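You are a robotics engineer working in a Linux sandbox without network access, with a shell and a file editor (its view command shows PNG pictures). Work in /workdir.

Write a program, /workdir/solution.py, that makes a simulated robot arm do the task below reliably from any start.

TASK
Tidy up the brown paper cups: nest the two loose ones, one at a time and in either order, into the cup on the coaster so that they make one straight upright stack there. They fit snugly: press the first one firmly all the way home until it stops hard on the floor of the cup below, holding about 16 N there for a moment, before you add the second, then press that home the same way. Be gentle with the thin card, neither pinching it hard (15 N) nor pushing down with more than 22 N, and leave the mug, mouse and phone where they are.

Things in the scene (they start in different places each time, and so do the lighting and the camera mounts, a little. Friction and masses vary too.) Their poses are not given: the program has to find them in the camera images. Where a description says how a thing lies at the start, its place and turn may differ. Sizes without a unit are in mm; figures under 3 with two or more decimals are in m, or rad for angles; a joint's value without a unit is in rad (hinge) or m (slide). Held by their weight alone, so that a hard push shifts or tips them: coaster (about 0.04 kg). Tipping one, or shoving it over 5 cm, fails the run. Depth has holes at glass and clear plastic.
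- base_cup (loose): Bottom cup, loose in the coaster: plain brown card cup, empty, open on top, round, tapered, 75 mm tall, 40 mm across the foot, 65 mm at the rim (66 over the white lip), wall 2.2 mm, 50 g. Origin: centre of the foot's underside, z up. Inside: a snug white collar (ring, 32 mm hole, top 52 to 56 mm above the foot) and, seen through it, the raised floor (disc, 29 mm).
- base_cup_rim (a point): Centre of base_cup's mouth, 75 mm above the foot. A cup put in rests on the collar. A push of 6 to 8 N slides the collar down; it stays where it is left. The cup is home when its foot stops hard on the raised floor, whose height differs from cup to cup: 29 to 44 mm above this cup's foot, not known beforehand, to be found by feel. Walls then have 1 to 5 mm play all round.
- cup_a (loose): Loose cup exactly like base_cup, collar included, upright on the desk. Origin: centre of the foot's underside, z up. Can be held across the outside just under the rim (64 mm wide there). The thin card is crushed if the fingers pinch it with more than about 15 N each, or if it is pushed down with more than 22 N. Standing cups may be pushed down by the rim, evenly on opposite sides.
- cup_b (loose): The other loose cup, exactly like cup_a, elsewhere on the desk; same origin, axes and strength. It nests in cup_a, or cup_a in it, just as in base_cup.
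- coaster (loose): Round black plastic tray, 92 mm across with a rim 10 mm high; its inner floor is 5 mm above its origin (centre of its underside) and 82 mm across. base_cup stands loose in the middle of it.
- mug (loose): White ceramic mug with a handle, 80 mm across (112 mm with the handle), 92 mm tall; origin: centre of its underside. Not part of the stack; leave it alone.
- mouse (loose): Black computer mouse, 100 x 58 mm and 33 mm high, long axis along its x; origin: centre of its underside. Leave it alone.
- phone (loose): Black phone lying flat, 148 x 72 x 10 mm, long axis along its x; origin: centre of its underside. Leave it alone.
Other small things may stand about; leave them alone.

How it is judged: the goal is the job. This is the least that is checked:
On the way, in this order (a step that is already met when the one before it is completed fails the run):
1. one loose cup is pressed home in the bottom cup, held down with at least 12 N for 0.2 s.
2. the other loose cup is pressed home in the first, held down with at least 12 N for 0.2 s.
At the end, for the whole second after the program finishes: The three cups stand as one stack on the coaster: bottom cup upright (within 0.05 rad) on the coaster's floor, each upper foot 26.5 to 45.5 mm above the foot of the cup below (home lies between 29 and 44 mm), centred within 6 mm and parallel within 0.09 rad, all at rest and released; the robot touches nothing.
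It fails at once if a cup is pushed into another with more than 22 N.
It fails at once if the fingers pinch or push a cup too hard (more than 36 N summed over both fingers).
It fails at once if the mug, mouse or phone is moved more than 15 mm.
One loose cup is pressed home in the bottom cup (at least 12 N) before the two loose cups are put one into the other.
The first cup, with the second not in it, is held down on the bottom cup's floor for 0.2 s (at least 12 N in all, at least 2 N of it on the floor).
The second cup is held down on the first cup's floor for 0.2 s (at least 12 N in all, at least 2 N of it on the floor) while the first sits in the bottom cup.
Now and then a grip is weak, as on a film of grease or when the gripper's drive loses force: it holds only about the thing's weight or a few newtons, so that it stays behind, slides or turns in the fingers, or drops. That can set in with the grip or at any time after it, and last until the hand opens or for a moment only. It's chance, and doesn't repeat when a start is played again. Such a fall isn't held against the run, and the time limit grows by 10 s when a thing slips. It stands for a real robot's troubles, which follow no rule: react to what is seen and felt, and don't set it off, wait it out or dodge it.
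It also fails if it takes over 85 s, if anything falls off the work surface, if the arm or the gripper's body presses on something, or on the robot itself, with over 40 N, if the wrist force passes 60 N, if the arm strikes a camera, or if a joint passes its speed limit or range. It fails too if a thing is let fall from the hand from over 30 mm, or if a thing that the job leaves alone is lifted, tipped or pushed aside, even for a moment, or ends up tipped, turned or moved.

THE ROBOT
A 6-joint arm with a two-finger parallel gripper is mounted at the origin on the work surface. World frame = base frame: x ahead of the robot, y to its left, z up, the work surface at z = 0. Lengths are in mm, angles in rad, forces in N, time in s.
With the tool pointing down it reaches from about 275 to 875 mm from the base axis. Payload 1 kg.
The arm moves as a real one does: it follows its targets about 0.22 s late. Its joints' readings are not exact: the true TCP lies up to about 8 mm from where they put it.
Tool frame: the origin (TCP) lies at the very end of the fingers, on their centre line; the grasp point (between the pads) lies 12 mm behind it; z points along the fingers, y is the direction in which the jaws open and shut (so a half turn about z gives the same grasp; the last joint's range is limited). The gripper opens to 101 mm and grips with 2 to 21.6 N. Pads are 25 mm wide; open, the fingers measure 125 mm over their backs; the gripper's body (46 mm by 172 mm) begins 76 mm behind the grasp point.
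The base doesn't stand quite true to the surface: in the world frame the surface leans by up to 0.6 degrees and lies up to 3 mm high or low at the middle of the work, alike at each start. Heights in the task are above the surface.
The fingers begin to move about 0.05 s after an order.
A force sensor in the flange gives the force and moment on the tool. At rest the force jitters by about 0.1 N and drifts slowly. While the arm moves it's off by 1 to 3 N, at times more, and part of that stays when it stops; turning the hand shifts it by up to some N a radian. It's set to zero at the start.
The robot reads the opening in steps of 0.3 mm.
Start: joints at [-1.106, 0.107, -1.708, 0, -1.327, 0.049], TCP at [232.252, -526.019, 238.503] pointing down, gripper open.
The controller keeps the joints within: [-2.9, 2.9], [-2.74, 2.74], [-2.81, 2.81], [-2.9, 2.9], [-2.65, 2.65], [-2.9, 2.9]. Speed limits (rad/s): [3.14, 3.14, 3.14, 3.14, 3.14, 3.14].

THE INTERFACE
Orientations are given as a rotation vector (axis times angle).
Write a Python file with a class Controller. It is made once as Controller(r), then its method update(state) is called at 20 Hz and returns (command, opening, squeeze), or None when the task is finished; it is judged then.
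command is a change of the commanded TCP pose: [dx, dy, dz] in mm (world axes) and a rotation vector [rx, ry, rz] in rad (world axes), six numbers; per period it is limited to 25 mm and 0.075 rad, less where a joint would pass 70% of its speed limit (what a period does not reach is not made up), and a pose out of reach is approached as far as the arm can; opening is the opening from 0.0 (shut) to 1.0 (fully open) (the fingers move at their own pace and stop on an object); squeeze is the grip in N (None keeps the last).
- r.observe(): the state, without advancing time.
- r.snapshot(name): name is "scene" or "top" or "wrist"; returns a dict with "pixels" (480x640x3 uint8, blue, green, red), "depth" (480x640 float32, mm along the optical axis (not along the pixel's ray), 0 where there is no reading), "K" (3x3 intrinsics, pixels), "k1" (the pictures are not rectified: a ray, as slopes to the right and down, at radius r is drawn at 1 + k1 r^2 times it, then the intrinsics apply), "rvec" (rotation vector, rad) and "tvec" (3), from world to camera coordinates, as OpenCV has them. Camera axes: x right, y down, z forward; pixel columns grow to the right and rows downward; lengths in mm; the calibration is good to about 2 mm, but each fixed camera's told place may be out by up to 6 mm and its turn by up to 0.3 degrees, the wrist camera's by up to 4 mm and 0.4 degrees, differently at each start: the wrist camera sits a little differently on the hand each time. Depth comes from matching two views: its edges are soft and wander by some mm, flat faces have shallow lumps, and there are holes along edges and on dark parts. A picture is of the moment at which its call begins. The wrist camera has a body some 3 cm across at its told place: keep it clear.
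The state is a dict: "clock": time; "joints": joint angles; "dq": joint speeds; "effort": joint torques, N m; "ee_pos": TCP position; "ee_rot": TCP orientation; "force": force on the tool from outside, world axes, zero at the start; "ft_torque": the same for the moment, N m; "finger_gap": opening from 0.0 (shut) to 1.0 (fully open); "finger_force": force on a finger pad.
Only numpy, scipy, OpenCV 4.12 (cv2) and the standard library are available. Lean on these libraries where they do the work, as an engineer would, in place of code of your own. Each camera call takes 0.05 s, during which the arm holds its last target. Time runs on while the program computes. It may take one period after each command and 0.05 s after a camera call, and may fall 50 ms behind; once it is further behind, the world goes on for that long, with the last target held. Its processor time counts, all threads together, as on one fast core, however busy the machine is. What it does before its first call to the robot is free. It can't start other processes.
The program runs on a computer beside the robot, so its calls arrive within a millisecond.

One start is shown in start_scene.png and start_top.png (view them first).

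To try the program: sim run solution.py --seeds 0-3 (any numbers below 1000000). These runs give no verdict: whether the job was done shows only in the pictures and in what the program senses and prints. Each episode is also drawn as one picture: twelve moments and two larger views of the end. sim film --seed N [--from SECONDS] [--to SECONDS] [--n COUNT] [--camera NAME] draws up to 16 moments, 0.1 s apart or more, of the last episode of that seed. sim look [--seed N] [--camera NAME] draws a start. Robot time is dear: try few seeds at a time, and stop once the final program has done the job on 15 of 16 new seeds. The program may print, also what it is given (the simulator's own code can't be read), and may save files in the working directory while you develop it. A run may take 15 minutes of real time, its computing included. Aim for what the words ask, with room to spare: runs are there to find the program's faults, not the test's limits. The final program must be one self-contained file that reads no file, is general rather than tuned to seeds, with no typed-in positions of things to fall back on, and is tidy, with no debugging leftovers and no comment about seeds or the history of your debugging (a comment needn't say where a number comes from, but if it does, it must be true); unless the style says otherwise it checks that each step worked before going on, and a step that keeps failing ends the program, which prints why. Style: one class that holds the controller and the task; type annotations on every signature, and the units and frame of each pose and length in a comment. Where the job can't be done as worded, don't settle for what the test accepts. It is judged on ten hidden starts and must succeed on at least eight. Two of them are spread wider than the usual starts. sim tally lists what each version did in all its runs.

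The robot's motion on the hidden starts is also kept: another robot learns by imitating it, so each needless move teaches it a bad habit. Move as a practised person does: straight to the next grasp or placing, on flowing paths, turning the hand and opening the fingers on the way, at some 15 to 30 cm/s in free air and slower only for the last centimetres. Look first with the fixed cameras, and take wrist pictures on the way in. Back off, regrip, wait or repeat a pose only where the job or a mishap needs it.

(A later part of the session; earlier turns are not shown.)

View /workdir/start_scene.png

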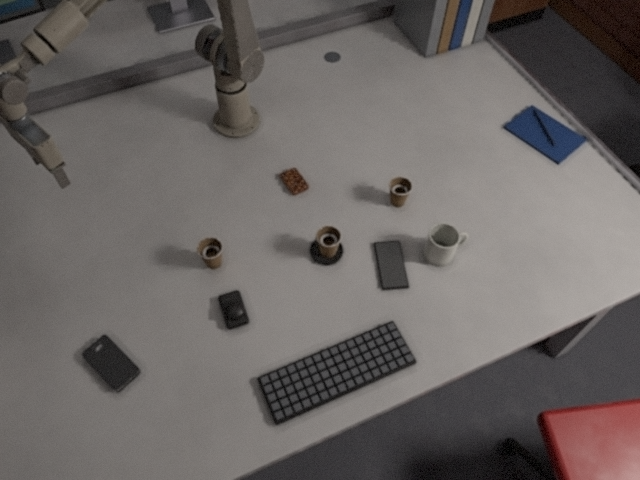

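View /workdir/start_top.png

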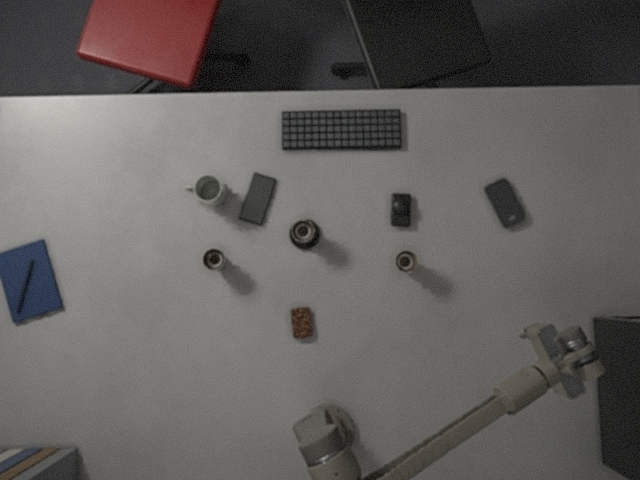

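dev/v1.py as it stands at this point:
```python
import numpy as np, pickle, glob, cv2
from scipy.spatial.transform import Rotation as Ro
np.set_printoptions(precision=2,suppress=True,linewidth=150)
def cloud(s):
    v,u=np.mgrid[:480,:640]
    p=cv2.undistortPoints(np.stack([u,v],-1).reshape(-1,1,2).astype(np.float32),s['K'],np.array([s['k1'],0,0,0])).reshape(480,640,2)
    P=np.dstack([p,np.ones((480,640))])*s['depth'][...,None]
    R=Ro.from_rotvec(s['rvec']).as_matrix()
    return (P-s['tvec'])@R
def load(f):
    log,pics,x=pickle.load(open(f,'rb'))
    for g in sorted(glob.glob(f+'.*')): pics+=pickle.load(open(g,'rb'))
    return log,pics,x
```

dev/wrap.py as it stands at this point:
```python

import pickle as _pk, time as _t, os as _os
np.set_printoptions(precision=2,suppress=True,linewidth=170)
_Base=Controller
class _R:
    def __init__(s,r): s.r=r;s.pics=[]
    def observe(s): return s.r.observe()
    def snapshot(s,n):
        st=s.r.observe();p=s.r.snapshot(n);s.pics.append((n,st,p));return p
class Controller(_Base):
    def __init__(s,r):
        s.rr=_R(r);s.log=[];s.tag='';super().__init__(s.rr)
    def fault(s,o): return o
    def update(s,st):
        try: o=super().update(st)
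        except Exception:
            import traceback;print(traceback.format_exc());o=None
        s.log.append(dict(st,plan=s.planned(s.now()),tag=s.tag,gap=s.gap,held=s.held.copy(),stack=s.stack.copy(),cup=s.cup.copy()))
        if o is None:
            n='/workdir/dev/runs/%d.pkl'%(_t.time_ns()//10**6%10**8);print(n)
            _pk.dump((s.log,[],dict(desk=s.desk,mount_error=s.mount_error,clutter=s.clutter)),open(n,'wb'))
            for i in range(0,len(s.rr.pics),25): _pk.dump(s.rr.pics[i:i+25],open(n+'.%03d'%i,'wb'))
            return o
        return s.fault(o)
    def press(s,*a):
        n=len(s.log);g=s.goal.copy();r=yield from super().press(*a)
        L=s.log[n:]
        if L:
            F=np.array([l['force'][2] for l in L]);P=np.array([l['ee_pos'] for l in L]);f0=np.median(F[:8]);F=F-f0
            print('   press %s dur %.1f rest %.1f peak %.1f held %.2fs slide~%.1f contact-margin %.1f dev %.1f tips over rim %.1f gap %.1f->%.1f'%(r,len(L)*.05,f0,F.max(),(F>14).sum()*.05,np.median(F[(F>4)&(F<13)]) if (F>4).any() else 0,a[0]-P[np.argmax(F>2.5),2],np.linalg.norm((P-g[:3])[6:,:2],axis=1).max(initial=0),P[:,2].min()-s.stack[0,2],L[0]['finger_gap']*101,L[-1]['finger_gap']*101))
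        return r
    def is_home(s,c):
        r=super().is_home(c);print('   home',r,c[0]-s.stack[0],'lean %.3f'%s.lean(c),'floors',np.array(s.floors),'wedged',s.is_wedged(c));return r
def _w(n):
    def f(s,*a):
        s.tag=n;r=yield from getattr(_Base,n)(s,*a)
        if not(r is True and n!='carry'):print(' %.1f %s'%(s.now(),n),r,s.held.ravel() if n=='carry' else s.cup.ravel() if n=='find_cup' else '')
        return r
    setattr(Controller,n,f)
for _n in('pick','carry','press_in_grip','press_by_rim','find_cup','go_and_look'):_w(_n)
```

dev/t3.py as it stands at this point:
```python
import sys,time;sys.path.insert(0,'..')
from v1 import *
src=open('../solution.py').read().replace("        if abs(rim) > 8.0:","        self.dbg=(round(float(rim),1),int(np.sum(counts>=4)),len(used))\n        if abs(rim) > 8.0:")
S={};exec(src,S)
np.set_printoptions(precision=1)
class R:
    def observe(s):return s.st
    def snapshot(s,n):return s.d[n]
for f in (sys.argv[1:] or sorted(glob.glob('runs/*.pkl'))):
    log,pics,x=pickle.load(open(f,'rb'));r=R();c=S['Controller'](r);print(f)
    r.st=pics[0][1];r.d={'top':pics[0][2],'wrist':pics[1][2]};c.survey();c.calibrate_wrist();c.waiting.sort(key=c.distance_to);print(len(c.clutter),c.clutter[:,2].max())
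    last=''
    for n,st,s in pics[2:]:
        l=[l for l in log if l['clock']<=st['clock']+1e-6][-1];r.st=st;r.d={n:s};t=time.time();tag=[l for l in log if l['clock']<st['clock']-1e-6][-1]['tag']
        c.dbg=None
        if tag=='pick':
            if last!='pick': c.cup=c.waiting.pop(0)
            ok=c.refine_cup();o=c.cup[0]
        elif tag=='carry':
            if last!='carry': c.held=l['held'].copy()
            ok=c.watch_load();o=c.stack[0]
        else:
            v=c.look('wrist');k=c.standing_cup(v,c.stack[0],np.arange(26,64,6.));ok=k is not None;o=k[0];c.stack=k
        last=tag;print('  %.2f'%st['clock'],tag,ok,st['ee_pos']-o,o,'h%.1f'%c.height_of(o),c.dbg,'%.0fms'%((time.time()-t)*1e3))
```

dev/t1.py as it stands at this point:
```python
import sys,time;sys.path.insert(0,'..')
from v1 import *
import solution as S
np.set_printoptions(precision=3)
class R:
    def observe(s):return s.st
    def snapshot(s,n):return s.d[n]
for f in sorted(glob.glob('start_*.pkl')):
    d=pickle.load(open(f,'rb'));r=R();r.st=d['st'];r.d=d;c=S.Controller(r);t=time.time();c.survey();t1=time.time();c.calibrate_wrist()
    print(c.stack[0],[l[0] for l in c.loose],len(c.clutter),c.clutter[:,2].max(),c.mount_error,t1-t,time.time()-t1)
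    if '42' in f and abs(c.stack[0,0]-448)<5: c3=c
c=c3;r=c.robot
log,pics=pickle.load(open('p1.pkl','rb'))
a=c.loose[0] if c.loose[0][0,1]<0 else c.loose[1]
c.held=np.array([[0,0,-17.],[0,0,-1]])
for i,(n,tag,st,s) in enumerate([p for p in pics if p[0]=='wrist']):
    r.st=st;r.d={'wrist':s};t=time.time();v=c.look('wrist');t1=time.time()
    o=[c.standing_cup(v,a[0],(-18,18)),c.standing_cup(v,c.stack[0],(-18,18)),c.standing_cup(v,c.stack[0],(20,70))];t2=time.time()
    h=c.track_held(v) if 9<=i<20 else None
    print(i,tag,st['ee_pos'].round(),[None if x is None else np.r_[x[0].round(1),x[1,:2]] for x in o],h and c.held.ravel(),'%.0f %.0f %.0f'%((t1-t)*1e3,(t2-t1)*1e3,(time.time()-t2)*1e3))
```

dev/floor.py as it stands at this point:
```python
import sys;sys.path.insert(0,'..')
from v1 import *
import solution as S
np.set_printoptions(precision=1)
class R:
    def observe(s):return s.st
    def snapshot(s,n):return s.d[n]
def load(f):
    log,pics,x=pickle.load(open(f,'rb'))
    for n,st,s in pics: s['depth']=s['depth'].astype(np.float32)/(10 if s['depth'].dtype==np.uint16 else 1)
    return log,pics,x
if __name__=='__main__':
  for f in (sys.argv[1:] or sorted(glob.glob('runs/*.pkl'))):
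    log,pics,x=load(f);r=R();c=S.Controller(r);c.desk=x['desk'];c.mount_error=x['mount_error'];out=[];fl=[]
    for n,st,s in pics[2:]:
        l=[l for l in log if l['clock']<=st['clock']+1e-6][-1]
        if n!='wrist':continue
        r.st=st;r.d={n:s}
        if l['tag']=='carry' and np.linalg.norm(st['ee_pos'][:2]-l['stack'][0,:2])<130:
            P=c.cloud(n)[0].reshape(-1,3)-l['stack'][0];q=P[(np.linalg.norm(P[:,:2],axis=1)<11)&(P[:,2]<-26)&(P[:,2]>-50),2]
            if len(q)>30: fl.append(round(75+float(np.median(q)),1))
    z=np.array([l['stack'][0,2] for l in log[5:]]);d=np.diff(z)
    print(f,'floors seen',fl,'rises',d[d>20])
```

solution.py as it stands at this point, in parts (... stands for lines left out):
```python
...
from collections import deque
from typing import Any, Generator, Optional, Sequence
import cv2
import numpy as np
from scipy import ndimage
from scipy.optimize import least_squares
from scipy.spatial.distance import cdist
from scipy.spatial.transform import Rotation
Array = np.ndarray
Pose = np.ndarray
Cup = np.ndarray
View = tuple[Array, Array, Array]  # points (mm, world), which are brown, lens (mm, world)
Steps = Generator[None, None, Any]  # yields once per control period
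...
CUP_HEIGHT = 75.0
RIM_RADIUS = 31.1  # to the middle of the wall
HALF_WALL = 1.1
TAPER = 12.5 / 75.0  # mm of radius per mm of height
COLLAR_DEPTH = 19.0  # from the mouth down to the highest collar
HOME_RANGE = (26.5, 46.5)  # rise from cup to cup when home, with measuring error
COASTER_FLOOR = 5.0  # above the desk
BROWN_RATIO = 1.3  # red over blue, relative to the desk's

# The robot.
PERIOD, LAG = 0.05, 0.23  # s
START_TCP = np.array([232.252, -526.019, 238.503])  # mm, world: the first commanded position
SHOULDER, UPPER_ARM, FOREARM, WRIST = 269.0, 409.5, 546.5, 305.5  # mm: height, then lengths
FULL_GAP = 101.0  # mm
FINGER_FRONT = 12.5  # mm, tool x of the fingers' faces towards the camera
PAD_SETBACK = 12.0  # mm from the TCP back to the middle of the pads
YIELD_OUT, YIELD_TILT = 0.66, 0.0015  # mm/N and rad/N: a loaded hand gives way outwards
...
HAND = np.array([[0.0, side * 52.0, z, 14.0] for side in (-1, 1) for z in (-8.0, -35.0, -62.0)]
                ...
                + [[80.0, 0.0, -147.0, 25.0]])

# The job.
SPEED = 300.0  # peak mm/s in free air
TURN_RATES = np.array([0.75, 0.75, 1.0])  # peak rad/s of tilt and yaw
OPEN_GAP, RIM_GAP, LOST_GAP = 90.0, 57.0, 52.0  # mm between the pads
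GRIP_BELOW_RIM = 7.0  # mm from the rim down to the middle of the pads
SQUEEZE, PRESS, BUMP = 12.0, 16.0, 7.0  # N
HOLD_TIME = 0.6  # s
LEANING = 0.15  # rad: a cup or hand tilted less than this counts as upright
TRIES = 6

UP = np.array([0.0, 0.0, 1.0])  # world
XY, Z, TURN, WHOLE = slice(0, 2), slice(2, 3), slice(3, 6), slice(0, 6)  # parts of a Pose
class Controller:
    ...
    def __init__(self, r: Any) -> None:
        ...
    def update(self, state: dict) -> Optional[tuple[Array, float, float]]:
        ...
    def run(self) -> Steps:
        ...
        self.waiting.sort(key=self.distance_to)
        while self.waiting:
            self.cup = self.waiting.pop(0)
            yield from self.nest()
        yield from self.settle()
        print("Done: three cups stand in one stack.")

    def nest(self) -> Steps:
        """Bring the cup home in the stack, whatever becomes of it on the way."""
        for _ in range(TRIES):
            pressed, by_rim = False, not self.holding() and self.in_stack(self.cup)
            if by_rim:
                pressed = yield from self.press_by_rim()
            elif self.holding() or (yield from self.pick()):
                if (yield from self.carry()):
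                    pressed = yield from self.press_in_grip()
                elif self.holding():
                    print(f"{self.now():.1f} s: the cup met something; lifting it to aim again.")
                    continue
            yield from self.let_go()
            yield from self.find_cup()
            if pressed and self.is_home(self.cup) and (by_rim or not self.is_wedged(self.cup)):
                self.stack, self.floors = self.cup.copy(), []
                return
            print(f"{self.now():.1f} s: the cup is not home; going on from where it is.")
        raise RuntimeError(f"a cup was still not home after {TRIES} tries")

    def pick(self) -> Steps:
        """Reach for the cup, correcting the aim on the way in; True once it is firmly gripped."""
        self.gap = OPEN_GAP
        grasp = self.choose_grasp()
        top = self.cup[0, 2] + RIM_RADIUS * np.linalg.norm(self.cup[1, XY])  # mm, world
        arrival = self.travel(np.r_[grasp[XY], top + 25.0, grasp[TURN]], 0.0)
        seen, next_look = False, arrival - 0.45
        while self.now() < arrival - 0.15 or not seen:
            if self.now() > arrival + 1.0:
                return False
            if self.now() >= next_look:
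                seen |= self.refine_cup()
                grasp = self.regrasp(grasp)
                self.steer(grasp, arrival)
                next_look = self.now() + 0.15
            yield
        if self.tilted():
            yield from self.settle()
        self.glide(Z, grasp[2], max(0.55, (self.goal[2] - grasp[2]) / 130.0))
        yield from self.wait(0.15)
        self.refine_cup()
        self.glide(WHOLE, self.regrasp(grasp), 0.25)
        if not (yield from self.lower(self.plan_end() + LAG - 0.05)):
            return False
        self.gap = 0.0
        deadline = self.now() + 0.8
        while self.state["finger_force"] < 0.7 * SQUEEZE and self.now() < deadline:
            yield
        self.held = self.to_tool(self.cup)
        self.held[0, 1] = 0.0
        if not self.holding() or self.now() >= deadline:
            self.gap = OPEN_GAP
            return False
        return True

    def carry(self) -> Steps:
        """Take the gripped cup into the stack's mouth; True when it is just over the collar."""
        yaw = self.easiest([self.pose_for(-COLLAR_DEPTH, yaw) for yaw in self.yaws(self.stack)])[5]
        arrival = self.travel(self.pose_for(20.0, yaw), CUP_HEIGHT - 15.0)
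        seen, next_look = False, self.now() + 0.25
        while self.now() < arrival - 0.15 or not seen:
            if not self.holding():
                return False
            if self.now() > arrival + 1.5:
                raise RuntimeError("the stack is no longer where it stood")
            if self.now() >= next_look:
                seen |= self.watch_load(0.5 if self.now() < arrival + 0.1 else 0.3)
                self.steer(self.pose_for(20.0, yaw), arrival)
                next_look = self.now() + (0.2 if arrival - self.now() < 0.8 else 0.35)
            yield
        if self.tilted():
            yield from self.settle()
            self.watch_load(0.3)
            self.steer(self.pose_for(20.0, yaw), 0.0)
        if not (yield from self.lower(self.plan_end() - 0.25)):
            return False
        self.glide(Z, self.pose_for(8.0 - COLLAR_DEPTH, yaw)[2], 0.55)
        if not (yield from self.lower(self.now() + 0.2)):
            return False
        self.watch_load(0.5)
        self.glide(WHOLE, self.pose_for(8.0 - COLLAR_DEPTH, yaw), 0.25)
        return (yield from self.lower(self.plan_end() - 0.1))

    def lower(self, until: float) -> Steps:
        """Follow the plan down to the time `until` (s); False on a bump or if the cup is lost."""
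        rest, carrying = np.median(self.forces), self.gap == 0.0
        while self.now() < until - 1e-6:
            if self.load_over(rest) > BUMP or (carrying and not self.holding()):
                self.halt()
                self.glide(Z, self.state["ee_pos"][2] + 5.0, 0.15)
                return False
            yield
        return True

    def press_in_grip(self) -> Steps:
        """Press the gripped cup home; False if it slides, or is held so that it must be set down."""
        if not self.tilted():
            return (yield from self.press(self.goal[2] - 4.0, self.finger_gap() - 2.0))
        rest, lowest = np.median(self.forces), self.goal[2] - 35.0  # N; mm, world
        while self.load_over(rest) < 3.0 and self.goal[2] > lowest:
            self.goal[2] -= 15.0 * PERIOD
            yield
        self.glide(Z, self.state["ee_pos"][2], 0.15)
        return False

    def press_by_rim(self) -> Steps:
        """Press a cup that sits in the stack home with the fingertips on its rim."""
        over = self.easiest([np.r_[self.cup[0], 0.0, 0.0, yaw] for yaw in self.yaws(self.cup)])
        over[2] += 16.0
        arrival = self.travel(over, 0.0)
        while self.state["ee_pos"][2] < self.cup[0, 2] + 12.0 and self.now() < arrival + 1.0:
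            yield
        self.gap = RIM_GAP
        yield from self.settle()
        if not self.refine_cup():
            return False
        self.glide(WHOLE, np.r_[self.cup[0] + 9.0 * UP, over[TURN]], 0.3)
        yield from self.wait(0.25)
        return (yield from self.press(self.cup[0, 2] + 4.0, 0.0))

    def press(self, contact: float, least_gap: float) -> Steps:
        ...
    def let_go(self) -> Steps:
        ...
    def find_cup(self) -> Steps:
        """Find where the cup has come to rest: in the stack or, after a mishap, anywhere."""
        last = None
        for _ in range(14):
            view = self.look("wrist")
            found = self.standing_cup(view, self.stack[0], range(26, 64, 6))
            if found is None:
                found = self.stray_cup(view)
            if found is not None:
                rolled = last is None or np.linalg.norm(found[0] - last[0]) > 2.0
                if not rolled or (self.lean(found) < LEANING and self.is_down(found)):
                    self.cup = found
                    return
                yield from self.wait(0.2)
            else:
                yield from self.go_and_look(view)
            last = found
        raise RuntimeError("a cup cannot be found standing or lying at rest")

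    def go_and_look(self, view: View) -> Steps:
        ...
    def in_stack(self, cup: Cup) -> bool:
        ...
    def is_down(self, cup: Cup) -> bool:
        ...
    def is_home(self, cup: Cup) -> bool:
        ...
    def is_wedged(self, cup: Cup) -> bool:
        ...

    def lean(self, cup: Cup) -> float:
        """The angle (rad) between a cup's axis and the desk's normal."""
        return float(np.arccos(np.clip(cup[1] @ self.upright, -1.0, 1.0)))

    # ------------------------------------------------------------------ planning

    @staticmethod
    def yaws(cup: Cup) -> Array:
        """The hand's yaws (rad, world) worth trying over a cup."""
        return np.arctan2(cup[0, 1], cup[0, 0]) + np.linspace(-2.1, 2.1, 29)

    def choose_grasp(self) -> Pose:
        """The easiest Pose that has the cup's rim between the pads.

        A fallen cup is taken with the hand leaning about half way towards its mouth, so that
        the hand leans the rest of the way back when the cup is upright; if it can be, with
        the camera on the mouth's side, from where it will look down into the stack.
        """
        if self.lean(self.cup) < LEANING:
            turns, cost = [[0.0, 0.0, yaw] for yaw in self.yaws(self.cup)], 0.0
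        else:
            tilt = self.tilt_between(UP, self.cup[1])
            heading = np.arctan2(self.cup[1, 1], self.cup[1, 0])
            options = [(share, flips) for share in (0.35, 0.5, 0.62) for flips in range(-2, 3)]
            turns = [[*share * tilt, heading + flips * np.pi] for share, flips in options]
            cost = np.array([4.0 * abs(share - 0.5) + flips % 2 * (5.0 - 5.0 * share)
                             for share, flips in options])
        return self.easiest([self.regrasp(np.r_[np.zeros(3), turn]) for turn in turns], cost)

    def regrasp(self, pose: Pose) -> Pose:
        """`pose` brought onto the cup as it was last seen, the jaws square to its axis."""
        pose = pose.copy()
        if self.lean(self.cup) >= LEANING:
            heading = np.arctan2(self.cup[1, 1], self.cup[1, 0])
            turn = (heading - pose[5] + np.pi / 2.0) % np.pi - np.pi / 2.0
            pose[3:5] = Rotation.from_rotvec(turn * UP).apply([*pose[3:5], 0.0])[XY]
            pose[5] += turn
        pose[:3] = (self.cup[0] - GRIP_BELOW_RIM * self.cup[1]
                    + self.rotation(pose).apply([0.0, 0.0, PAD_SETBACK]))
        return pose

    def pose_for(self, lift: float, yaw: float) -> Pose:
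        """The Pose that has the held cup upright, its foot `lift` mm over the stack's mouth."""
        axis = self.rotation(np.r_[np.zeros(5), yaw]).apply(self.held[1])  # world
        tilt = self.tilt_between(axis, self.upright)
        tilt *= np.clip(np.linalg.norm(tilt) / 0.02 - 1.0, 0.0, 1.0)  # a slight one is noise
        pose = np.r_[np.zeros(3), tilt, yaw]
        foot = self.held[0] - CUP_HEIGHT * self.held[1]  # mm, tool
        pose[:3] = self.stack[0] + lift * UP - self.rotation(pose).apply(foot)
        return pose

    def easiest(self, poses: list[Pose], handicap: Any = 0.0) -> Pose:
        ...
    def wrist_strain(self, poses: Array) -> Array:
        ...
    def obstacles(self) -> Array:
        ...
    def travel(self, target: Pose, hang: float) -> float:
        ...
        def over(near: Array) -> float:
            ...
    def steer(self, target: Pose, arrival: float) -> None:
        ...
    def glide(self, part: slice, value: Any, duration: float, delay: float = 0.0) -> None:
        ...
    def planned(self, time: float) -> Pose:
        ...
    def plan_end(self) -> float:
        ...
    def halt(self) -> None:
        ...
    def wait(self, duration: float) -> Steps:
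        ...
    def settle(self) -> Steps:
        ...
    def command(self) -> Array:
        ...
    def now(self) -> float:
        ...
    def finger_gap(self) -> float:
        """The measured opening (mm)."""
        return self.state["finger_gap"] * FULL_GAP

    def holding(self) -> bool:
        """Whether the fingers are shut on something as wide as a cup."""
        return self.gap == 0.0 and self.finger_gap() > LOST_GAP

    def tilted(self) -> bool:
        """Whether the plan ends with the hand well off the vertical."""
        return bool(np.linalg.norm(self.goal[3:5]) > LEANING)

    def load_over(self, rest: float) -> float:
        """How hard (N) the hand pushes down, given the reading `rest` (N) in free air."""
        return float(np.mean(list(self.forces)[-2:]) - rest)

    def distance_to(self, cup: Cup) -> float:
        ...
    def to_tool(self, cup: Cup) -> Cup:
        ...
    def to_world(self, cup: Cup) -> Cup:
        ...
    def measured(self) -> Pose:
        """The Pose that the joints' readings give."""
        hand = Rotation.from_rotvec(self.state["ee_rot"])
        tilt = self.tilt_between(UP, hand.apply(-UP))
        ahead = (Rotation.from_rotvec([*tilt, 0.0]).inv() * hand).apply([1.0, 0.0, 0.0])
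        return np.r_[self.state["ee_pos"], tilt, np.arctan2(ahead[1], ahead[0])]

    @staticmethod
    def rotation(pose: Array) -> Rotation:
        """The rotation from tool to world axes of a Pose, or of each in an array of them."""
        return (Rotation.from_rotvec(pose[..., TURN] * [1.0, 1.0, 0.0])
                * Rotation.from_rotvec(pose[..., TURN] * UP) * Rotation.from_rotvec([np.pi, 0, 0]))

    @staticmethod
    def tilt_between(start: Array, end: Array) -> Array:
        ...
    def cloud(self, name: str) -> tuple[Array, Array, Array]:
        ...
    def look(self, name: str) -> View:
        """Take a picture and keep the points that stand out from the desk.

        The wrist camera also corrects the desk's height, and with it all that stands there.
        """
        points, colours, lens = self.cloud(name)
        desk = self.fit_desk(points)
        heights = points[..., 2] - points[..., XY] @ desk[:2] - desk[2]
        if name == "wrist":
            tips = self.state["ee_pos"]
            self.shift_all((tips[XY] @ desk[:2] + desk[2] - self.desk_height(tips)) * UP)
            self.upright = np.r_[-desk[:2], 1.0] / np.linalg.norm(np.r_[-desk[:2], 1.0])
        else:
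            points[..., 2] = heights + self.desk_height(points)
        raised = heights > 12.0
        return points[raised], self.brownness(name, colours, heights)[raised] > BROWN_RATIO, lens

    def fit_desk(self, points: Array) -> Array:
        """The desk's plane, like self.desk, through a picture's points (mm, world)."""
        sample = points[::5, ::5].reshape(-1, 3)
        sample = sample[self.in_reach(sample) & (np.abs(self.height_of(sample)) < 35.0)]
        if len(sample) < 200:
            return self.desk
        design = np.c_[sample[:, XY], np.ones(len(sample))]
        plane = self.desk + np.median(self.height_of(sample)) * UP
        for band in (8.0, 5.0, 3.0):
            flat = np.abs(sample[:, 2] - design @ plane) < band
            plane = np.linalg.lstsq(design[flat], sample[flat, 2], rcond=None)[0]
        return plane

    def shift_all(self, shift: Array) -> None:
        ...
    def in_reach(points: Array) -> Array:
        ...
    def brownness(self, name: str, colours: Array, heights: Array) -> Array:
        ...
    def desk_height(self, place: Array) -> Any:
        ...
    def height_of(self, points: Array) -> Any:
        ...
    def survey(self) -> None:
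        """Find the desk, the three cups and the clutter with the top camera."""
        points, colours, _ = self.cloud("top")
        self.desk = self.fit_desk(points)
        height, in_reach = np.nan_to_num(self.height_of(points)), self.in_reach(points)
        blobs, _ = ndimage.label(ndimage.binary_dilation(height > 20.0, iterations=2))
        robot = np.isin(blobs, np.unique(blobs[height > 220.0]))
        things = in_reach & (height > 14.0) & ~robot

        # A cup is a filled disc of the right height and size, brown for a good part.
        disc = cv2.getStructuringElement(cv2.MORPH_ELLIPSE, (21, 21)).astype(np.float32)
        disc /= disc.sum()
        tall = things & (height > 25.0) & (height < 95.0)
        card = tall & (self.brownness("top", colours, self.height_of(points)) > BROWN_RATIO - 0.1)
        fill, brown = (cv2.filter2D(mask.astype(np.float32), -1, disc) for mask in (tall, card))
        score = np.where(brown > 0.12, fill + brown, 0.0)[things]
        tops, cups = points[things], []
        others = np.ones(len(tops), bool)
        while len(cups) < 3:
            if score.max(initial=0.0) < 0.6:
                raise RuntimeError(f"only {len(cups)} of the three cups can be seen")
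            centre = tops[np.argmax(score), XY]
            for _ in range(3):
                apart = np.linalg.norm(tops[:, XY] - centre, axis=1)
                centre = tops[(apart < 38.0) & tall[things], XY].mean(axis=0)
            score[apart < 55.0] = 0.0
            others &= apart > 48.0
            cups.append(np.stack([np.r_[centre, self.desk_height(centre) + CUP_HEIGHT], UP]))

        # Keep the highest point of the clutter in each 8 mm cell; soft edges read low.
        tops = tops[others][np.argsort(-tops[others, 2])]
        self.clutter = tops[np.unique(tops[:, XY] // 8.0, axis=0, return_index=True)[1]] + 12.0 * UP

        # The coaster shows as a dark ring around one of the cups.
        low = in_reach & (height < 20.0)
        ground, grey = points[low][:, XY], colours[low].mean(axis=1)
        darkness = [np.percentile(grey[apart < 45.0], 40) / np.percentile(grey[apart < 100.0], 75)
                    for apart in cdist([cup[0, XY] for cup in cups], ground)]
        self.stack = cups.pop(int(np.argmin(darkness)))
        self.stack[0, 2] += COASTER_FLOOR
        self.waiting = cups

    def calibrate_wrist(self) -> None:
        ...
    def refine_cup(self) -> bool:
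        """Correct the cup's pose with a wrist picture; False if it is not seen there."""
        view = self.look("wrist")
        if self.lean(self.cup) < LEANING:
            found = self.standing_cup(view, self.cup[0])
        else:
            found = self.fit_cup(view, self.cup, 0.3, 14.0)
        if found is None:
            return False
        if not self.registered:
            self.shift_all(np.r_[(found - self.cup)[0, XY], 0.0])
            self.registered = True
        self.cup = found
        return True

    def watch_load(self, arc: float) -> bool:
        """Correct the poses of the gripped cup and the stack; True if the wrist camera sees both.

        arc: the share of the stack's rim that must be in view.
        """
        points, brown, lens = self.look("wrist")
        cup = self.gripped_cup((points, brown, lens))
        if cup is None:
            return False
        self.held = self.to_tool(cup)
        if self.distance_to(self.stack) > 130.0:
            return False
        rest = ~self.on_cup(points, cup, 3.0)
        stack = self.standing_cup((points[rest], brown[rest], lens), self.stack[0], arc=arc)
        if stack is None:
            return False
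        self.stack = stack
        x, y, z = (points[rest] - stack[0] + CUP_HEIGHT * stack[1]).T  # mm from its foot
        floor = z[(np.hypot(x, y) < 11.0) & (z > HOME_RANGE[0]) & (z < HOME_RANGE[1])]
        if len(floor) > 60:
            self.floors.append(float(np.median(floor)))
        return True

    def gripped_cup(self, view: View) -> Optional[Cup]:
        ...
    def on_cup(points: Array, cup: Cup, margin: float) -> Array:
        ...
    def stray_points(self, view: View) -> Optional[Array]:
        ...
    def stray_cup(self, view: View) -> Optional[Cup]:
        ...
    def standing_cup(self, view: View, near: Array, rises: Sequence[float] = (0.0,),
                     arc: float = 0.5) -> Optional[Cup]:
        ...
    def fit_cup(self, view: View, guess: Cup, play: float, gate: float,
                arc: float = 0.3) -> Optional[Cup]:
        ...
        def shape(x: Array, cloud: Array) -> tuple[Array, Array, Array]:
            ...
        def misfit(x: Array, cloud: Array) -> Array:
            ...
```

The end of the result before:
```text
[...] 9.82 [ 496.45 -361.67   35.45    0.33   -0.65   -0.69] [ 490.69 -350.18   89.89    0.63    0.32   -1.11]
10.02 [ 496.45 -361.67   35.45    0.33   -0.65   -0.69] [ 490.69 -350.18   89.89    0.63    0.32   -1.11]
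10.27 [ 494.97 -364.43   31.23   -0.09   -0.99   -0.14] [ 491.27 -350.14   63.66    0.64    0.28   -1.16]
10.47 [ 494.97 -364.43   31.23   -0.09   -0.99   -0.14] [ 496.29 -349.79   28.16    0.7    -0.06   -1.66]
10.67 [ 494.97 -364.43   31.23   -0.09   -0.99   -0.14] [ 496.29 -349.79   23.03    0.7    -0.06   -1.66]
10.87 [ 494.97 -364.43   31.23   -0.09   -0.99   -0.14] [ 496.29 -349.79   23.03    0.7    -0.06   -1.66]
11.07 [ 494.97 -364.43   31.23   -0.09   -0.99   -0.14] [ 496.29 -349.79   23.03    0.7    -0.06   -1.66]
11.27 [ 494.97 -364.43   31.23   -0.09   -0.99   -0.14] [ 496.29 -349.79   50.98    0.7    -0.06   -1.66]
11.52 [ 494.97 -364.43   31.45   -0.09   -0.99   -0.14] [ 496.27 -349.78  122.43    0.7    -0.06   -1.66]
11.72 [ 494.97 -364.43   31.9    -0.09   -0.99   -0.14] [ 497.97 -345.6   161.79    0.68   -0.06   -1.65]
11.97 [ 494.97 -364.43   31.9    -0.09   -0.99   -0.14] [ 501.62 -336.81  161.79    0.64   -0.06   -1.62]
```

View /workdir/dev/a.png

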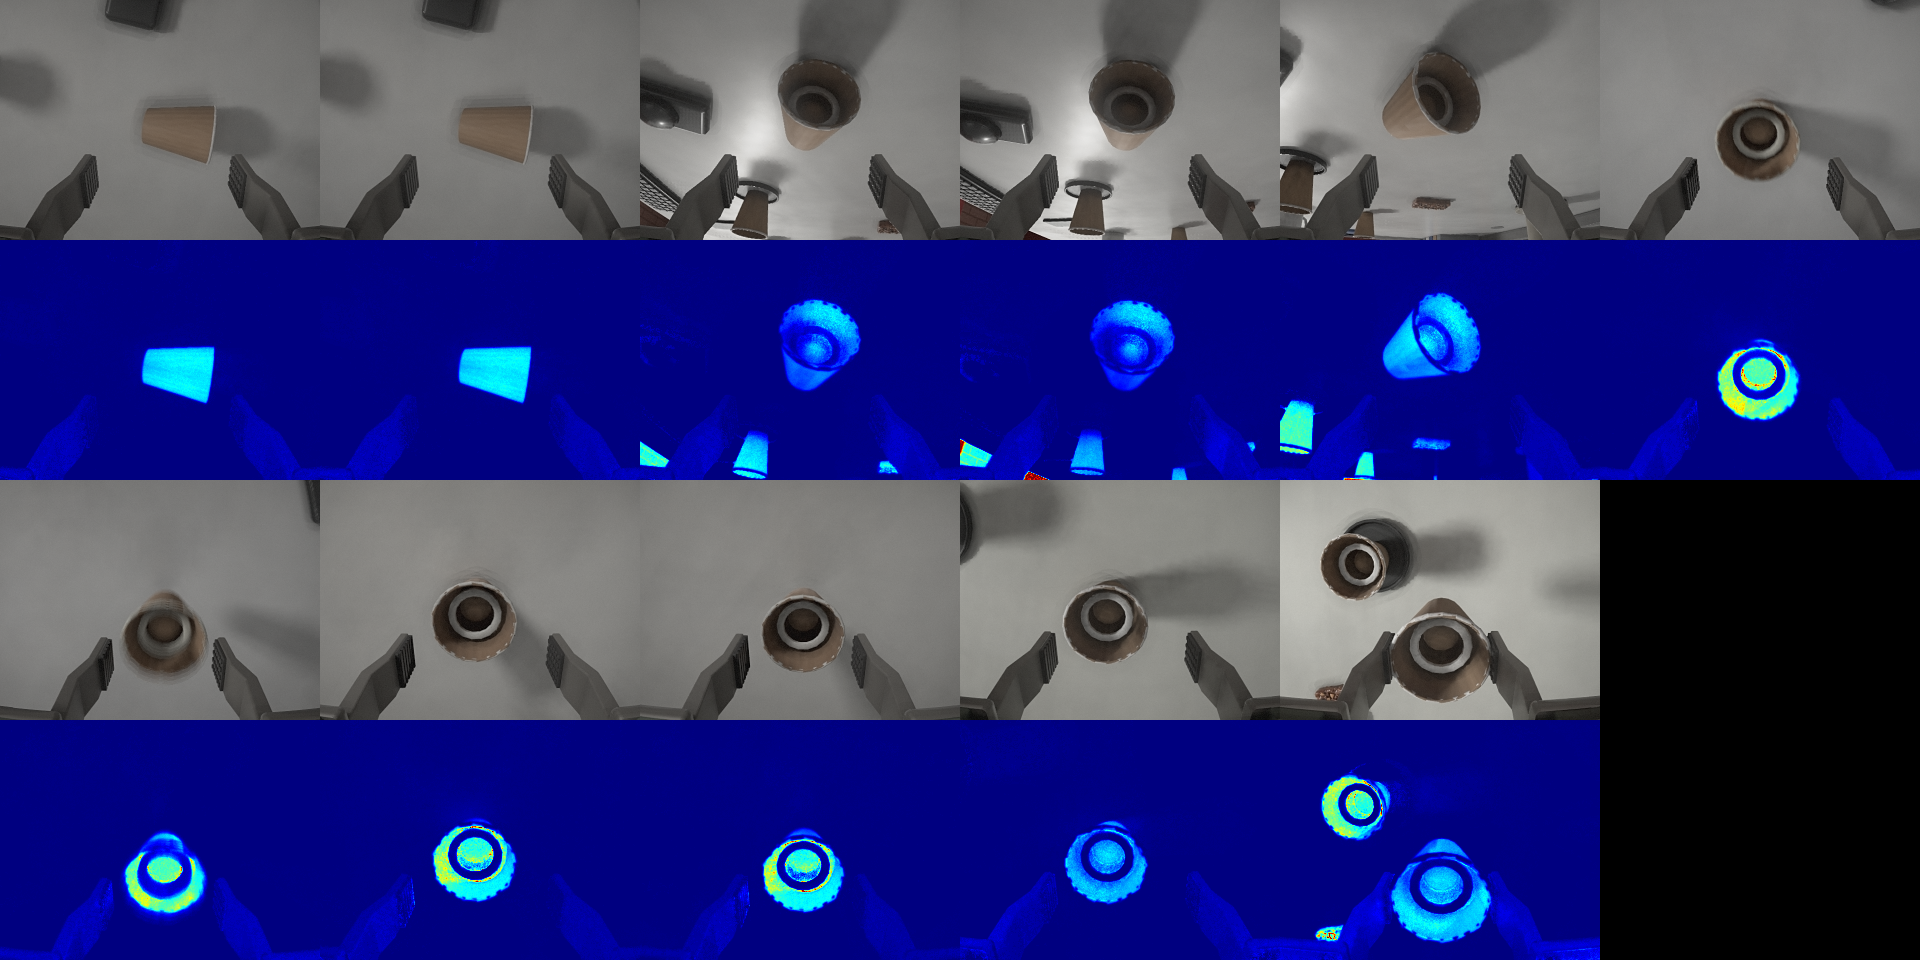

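```bash
cd /workdir; python3 - <<'E'
s=open('solution.py').read()
def rep(a,b,n=1):
    global s
    assert s.count(a)==n,(a,s.count(a)); s=s.replace(a,b)
def between(a,b,new):
    global s
    i=s.index(a);j=s.index(b,i);s=s[:i]+new+s[j:]
rep("BROWN_RATIO = 1.3 ","BROWN_RATIO = 1.12 ")
between("    def nest(self)","    def pick(self)",'''    def nest(self) -> Steps:
        """Bring the cup home in the stack, whatever becomes of it on the way."""
        first_place = self.cup[0, XY].copy()  # mm, world
        for _ in range(TRIES):
            pressed, by_rim = False, not self.holding() and self.in_stack(self.cup)
            if by_rim:
                pressed = yield from self.press_by_rim()
            elif self.holding() or (yield from self.pick()):
                if self.askew():
                    yield from self.stand_on_desk(first_place)
                elif (yield from self.carry()):
                    pressed = yield from self.press(self.goal[2] - 4.0, self.finger_gap() - 2.0)
                elif self.holding():
                    print(f"{self.now():.1f} s: the cup turned or met something; aiming again.")
                    continue
            yield from self.let_go()
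            yield from self.find_cup()
            if pressed and self.is_home(self.cup) and (by_rim or not self.is_wedged(self.cup)):
                self.stack, self.floors = self.cup.copy(), []
                return
            print(f"{self.now():.1f} s: the cup is not home yet; going on from where it is.")
        raise RuntimeError(f"a cup was still not home after {TRIES} tries")

''')
between("    def carry(self)","    def lower(self",'''    def carry(self) -> Steps:
        """Take the gripped cup into the stack's mouth; True when it is just over the collar."""
        yaw = self.easiest([self.pose_for(self.stack[0] - COLLAR_DEPTH * UP, yaw)
                            for yaw in self.yaws(self.stack[0])])[5]

        def aim(lift: float) -> Pose:
            """The Pose with the cup's foot `lift` mm over the stack's mouth."""
            return self.pose_for(self.stack[0] + lift * UP, yaw)

        arrival = self.travel(aim(20.0), HANG)
        seen, next_look = False, self.now() + 0.25
        while self.now() < max(arrival - 0.15, self.plan_end() - 0.25) or not seen:
            if not self.holding() or self.askew():
                self.halt()
                return False
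            if self.now() > arrival + 2.0:
                raise RuntimeError("the stack is no longer where it stood")
            if self.now() >= next_look and (not seen or self.now() < arrival - 0.15):
                view = self.look("wrist")
                seen |= self.refine_held(view) and self.refine_stack(view, self.now() > arrival)
                self.steer(aim(20.0), arrival)
                next_look = self.now() + (0.2 if arrival - self.now() < 0.8 else 0.35)
            yield
        self.glide(Z, aim(8.0 - COLLAR_DEPTH)[2], 0.55)
        if not (yield from self.lower(self.now() + 0.2)):
            return False
        view = self.look("wrist")
        if self.refine_held(view):
            self.refine_stack(view, False)
        self.glide(WHOLE, aim(8.0 - COLLAR_DEPTH), 0.25)
        return (yield from self.lower(self.plan_end() - 0.1))

    def stand_on_desk(self, free: Array) -> Steps:
        """Set a cup that is held askew upright: where it lay, or else at `free` (mm, world x, y)."""
        middle = self.cup[0] - 0.5 * CUP_HEIGHT * self.cup[1]  # mm, world
        lay_flat = self.lean(self.cup) > 1.3 and self.height_of(middle) < 30.0
        place = middle[XY] if lay_flat and self.distance_between(middle, self.stack) > 90.0 else free

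        def aim(lift: float, yaw: float) -> Pose:
            """The Pose with the cup's foot `lift` mm over the desk."""
            return self.pose_for(np.r_[place, self.desk_height(place) + lift], yaw)

        yaw = self.easiest([aim(0.0, yaw) for yaw in self.yaws(place)])[5]
        arrival = self.travel(aim(25.0, yaw), HANG)
        while self.holding() and self.now() < arrival:
            self.refine_held(self.look("wrist"))
            self.steer(aim(25.0, yaw), arrival)
            yield from self.wait(0.3)
        if not self.holding():
            return
        yield from self.settle()
        self.glide(WHOLE, aim(8.0, yaw), max(0.4, (self.goal[2] - aim(8.0, yaw)[2]) / 100.0))
        yield from self.wait(self.plan_end() - self.now())
        rest, lowest = np.median(self.forces), self.goal[2] - 22.0  # N; mm, world
        while self.holding() and self.load_over(rest) < 2.5 and self.goal[2] > lowest:
            self.goal[2] -= 15.0 * PERIOD
            yield
        self.glide(Z, self.state["ee_pos"][2], 0.15)

''')
between("    def press_in_grip","    def press_by_rim","")
rep("self.yaws(self.cup)]","self.yaws(self.cup[0])]",2)
rep('''    def yaws(cup: Cup) -> Array:
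        """The hand's yaws (rad, world) worth trying over a cup."""
        return np.arctan2(cup[0, 1], cup[0, 0])''','''    def yaws(place: Array) -> Array:
        """The hand's yaws (rad, world) worth trying over a place (mm, world)."""
        return np.arctan2(place[1], place[0])''')
rep('''    def pose_for(self, lift: float, yaw: float) -> Pose:
        """The Pose that has the held cup upright, its foot `lift` mm over the stack's mouth."""''','''    def pose_for(self, place: Array, yaw: float) -> Pose:
        """The Pose that has the held cup upright with its foot at `place` (mm, world)."""''')
rep("pose[:3] = self.stack[0] + lift * UP - self","pose[:3] = place - self")
rep("SQUEEZE, PRESS, BUMP","HANG = 62.0  # mm that a gripped cup reaches below the fingertips\nSQUEEZE, PRESS, BUMP")
rep("TRIES = 6","TRIES = 8")
rep('''    def tilted(self) -> bool:
        """Whether the plan ends with the hand well off the vertical."""
        return bool(np.linalg.norm(self.goal[3:5]) > LEANING)
''','''    def askew(self) -> bool:
        """Whether the gripped cup's axis is too far from the fingers' for it to be pressed."""
        return bool(np.linalg.norm(self.held[1, XY]) > 0.3)
''')
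rep("""        if self.tilted():
            yield from self.settle()
        self.glide(Z, grasp[2]""","""        if self.lean(self.cup) >= LEANING:
            yield from self.settle()
        self.glide(Z, grasp[2]""")
rep("self.distance_between(middle, self.stack) > 90.0","np.linalg.norm((middle - self.stack[0])[XY]) > 90.0")
rep("""        place = middle[XY] if lay_flat and np.linalg.norm((middle - self.stack[0])[XY]) > 90.0 else free
""","""        has_room = np.linalg.norm(middle[XY] - self.stack[0, XY]) > 90.0
        place = middle[XY] if lay_flat and has_room else free
""")
rep("""        the camera on the mouth's side, from where it will look down into the stack.""","""        the camera on the mouth's side, which keeps it above the hand afterwards.""")
rep("flips % 2 * (5.0 - 5.0 * share)","flips % 2 * (2.0 - 2.0 * share)")
between("    def watch_load(","    @staticmethod\n    def on_cup",'''    def refine_held(self, view: View) -> bool:
        """Correct the gripped cup's pose, as it may have slid or turned; False if it is not seen."""
        pads = np.array([[0.0, 0.0, -PAD_SETBACK], [0.0, 0.0, 0.0]])  # tool
        for swing in (0.0, 0.4, -0.4, 0.8, -0.8):  # rad about tool y
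            guess = Rotation.from_rotvec([0.0, swing, 0.0]).apply(self.held - pads) + pads
            cup = self.fit_cup(view, self.to_world(guess), 0.2, 7.0)
            if cup is not None:
                mouth = self.to_tool(cup)[0] - pads[0]  # mm, tool axes
                if np.linalg.norm(mouth) < 19.0 and abs(mouth[1]) < 4.0:
                    self.held = self.to_tool(cup)
                    return True
        return False

    def refine_stack(self, view: View, lenient: bool) -> bool:
        """Correct the stack's pose from what shows past the gripped cup; False if too little does.

        lenient: make do with a shorter piece of its rim.
        """
        if self.distance_to(self.stack) > 130.0:
            return False
        rest = ~self.on_cup(view[0], self.to_world(self.held), 3.0)
        points = view[0][rest]
        stack = self.standing_cup((points, view[1][rest], view[2]), self.stack[0],
                                  arc=0.3 if lenient else 0.5)
        if stack is None:
            return False
        self.stack = stack
        x, y, z = (points - stack[0] + CUP_HEIGHT * stack[1]).T  # mm from its foot
        floor = z[(np.hypot(x, y) < 11.0) & (z > HOME_RANGE[0]) & (z < HOME_RANGE[1])]
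        if len(floor) > 60:
            self.floors.append(float(np.median(floor)))
        return True

''')
rep("""        if found is None:
            return False
        if not self.registered""","""        if found is None or found[1] @ self.cup[1] < np.cos(0.3):
            return False
        if not self.registered""")
between("""        raised = heights > 12.0""","    def fit_desk",'''        raised = heights > 12.0
        brown = self.brownness(name, colours, heights)[raised] > BROWN_RATIO
        points = points[raised]
        if name == "wrist":
            hand = Rotation.from_rotvec(self.state["ee_rot"]).as_matrix()
            x, y, z = ((points - self.state["ee_pos"]) @ hand).T  # mm, tool
            behind = np.abs(y) - self.finger_gap() / 2.0  # mm outside the pads' faces
            brown &= (z > -60.0) & ~((z < 2.0) & (np.abs(x) < 15.0) & (np.abs(behind - 7.0) < 8.0))
        else:
            brown &= heights[raised] < 70.0  # the arm above is brownish too
        return points, brown, lens

''')
between("        # A cup is a filled disc","        tops, cups = points[things], []",'''        # A cup is a brownish disc of the right height and size with nothing tall around it.
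        radius = np.hypot(*np.mgrid[-17:18, -17:18])  # pixels; a cup's is about 11
        disc, ring = (mask / mask.sum() for mask in (radius < 10.5, (radius > 14.0) & (radius < 17.5)))
        tall = things & (height > 25.0) & (height < 95.0)
        shape = cv2.filter2D(tall.astype(np.float32), -1, disc - ring)
        tint = cv2.filter2D(self.brownness("top", colours, self.height_of(points)), -1, disc) - 1.0
        score = (shape * np.clip(tint / 0.08, 0.0, 1.0))[things]
''')
rep("score.max(initial=0.0) < 0.6","score.max(initial=0.0) < 0.35")
open('solution.py','w').write(s)
s=open('dev/wrap.py').read()
rep("'press_in_grip',","'stand_on_desk',");rep("n=len(s.log);g=","s.tag='press' if a[1] else 'rim';n=len(s.log);g=")
open('dev/wrap.py','w').write(s)
E
cd dev; cat > t4.py <<'E'
import sys,time;sys.path.insert(0,'..')
from v1 import *
src=open('../solution.py').read().replace("            centre = tops[np.argmax(score), XY]","            self.dbg+=[(round(float(score.max()),2),round(float(tint[things][score.argmax()]),2))];centre = tops[np.argmax(score), XY]").replace("        self.stack = cups.pop","        print(self.dbg,'next %.2f'%score.max(),'dark',np.sort(darkness),'clutter top %.0f'%self.height_of(self.clutter).max())\n        self.stack = cups.pop")
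S={};exec(src,S)
class R:
    def observe(s):return s.st
    def snapshot(s,n):return s.d[n]
for f in sys.argv[1:] or sorted(glob.glob('start_*.pkl')+glob.glob('old/*.pkl')+glob.glob('runs/*.pkl')):
    r=R();c=S['Controller'](r);c.dbg=[]
    if 'start' in f: r.d=pickle.load(open(f,'rb'));r.st=r.d['st']
    else: p=load(f)[1][0];r.st=p[1];r.d={'top':p[2]}
    c.survey()
E
python3 t4.py
```

```text
[(0.99, 0.16), (0.97, 0.16), (0.96, 0.17)] next 0.07 dark [0.35 0.67 0.91] clutter top 100
[(0.97, 0.12), (0.96, 0.15), (0.94, 0.13)] next 0.03 dark [0.43 0.86 0.91] clutter top 98
[(0.98, 0.14), (0.97, 0.13), (0.95, 0.16)] next 0.01 dark [0.35 0.78 0.93] clutter top 96
[(0.99, 0.24), (0.96, 0.24), (0.96, 0.24)] next 0.02 dark [0.32 0.85 0.9 ] clutter top 102
[(0.99, 0.2), (0.98, 0.19), (0.95, 0.2)] next 0.01 dark [0.38 0.71 0.92] clutter top 97
[(0.97, 0.2), (0.97, 0.22), (0.94, 0.18)] next 0.05 dark [0.34 0.82 0.92] clutter top 99
[(0.99, 0.24), (0.98, 0.25), (0.97, 0.22)] next 0.18 dark [0.27 0.85 0.9 ] clutter top 99
[(0.99, 0.23), (0.97, 0.24), (0.95, 0.26)] next 0.12 dark [0.42 0.76 0.9 ] clutter top 97
[(0.99, 0.22), (0.98, 0.23), (0.88, 0.25)] next 0.05 dark [0.37 0.82 0.91] clutter top 101
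[(0.99, 0.14), (0.99, 0.18), (0.94, 0.14)] next 0.03 dark [0.41 0.72 0.92] clutter top 100
[(0.97, 0.2), (0.97, 0.22), (0.94, 0.18)] next 0.05 dark [0.34 0.82 0.92] clutter top 99
[(0.96, 0.19), (0.94, 0.18), (0.94, 0.18)] next 0.02 dark [0.3  0.89 0.9 ] clutter top 98
[(0.99, 0.26), (0.97, 0.25), (0.97, 0.29)] next 0.04 dark [0.36 0.86 0.9 ] clutter top 101
[(0.99, 0.26), (0.97, 0.24), (0.96, 0.23)] next 0.14 dark [0.35 0.79 0.91] clutter top 97
[(0.99, 0.25), (0.98, 0.22), (0.97, 0.24)] next 0.12 dark [0.27 0.85 0.9 ] clutter top 97
[(0.99, 0.22), (0.99, 0.24), (0.94, 0.23)] next 0.06 dark [0.36 0.81 0.9 ] clutter top 99
[(1.0, 0.16), (0.98, 0.13), (0.95, 0.15)] next 0.20 dark [0.38 0.9  0.92] clutter top 96
[(0.98, 0.23), (0.98, 0.25), (0.96, 0.25)] next 0.05 dark [0.29 0.84 0.91] clutter top 94
[(0.99, 0.14), (0.97, 0.15), (0.95, 0.14)] next 0.01 dark [0.34 0.79 0.93] clutter top 98
```

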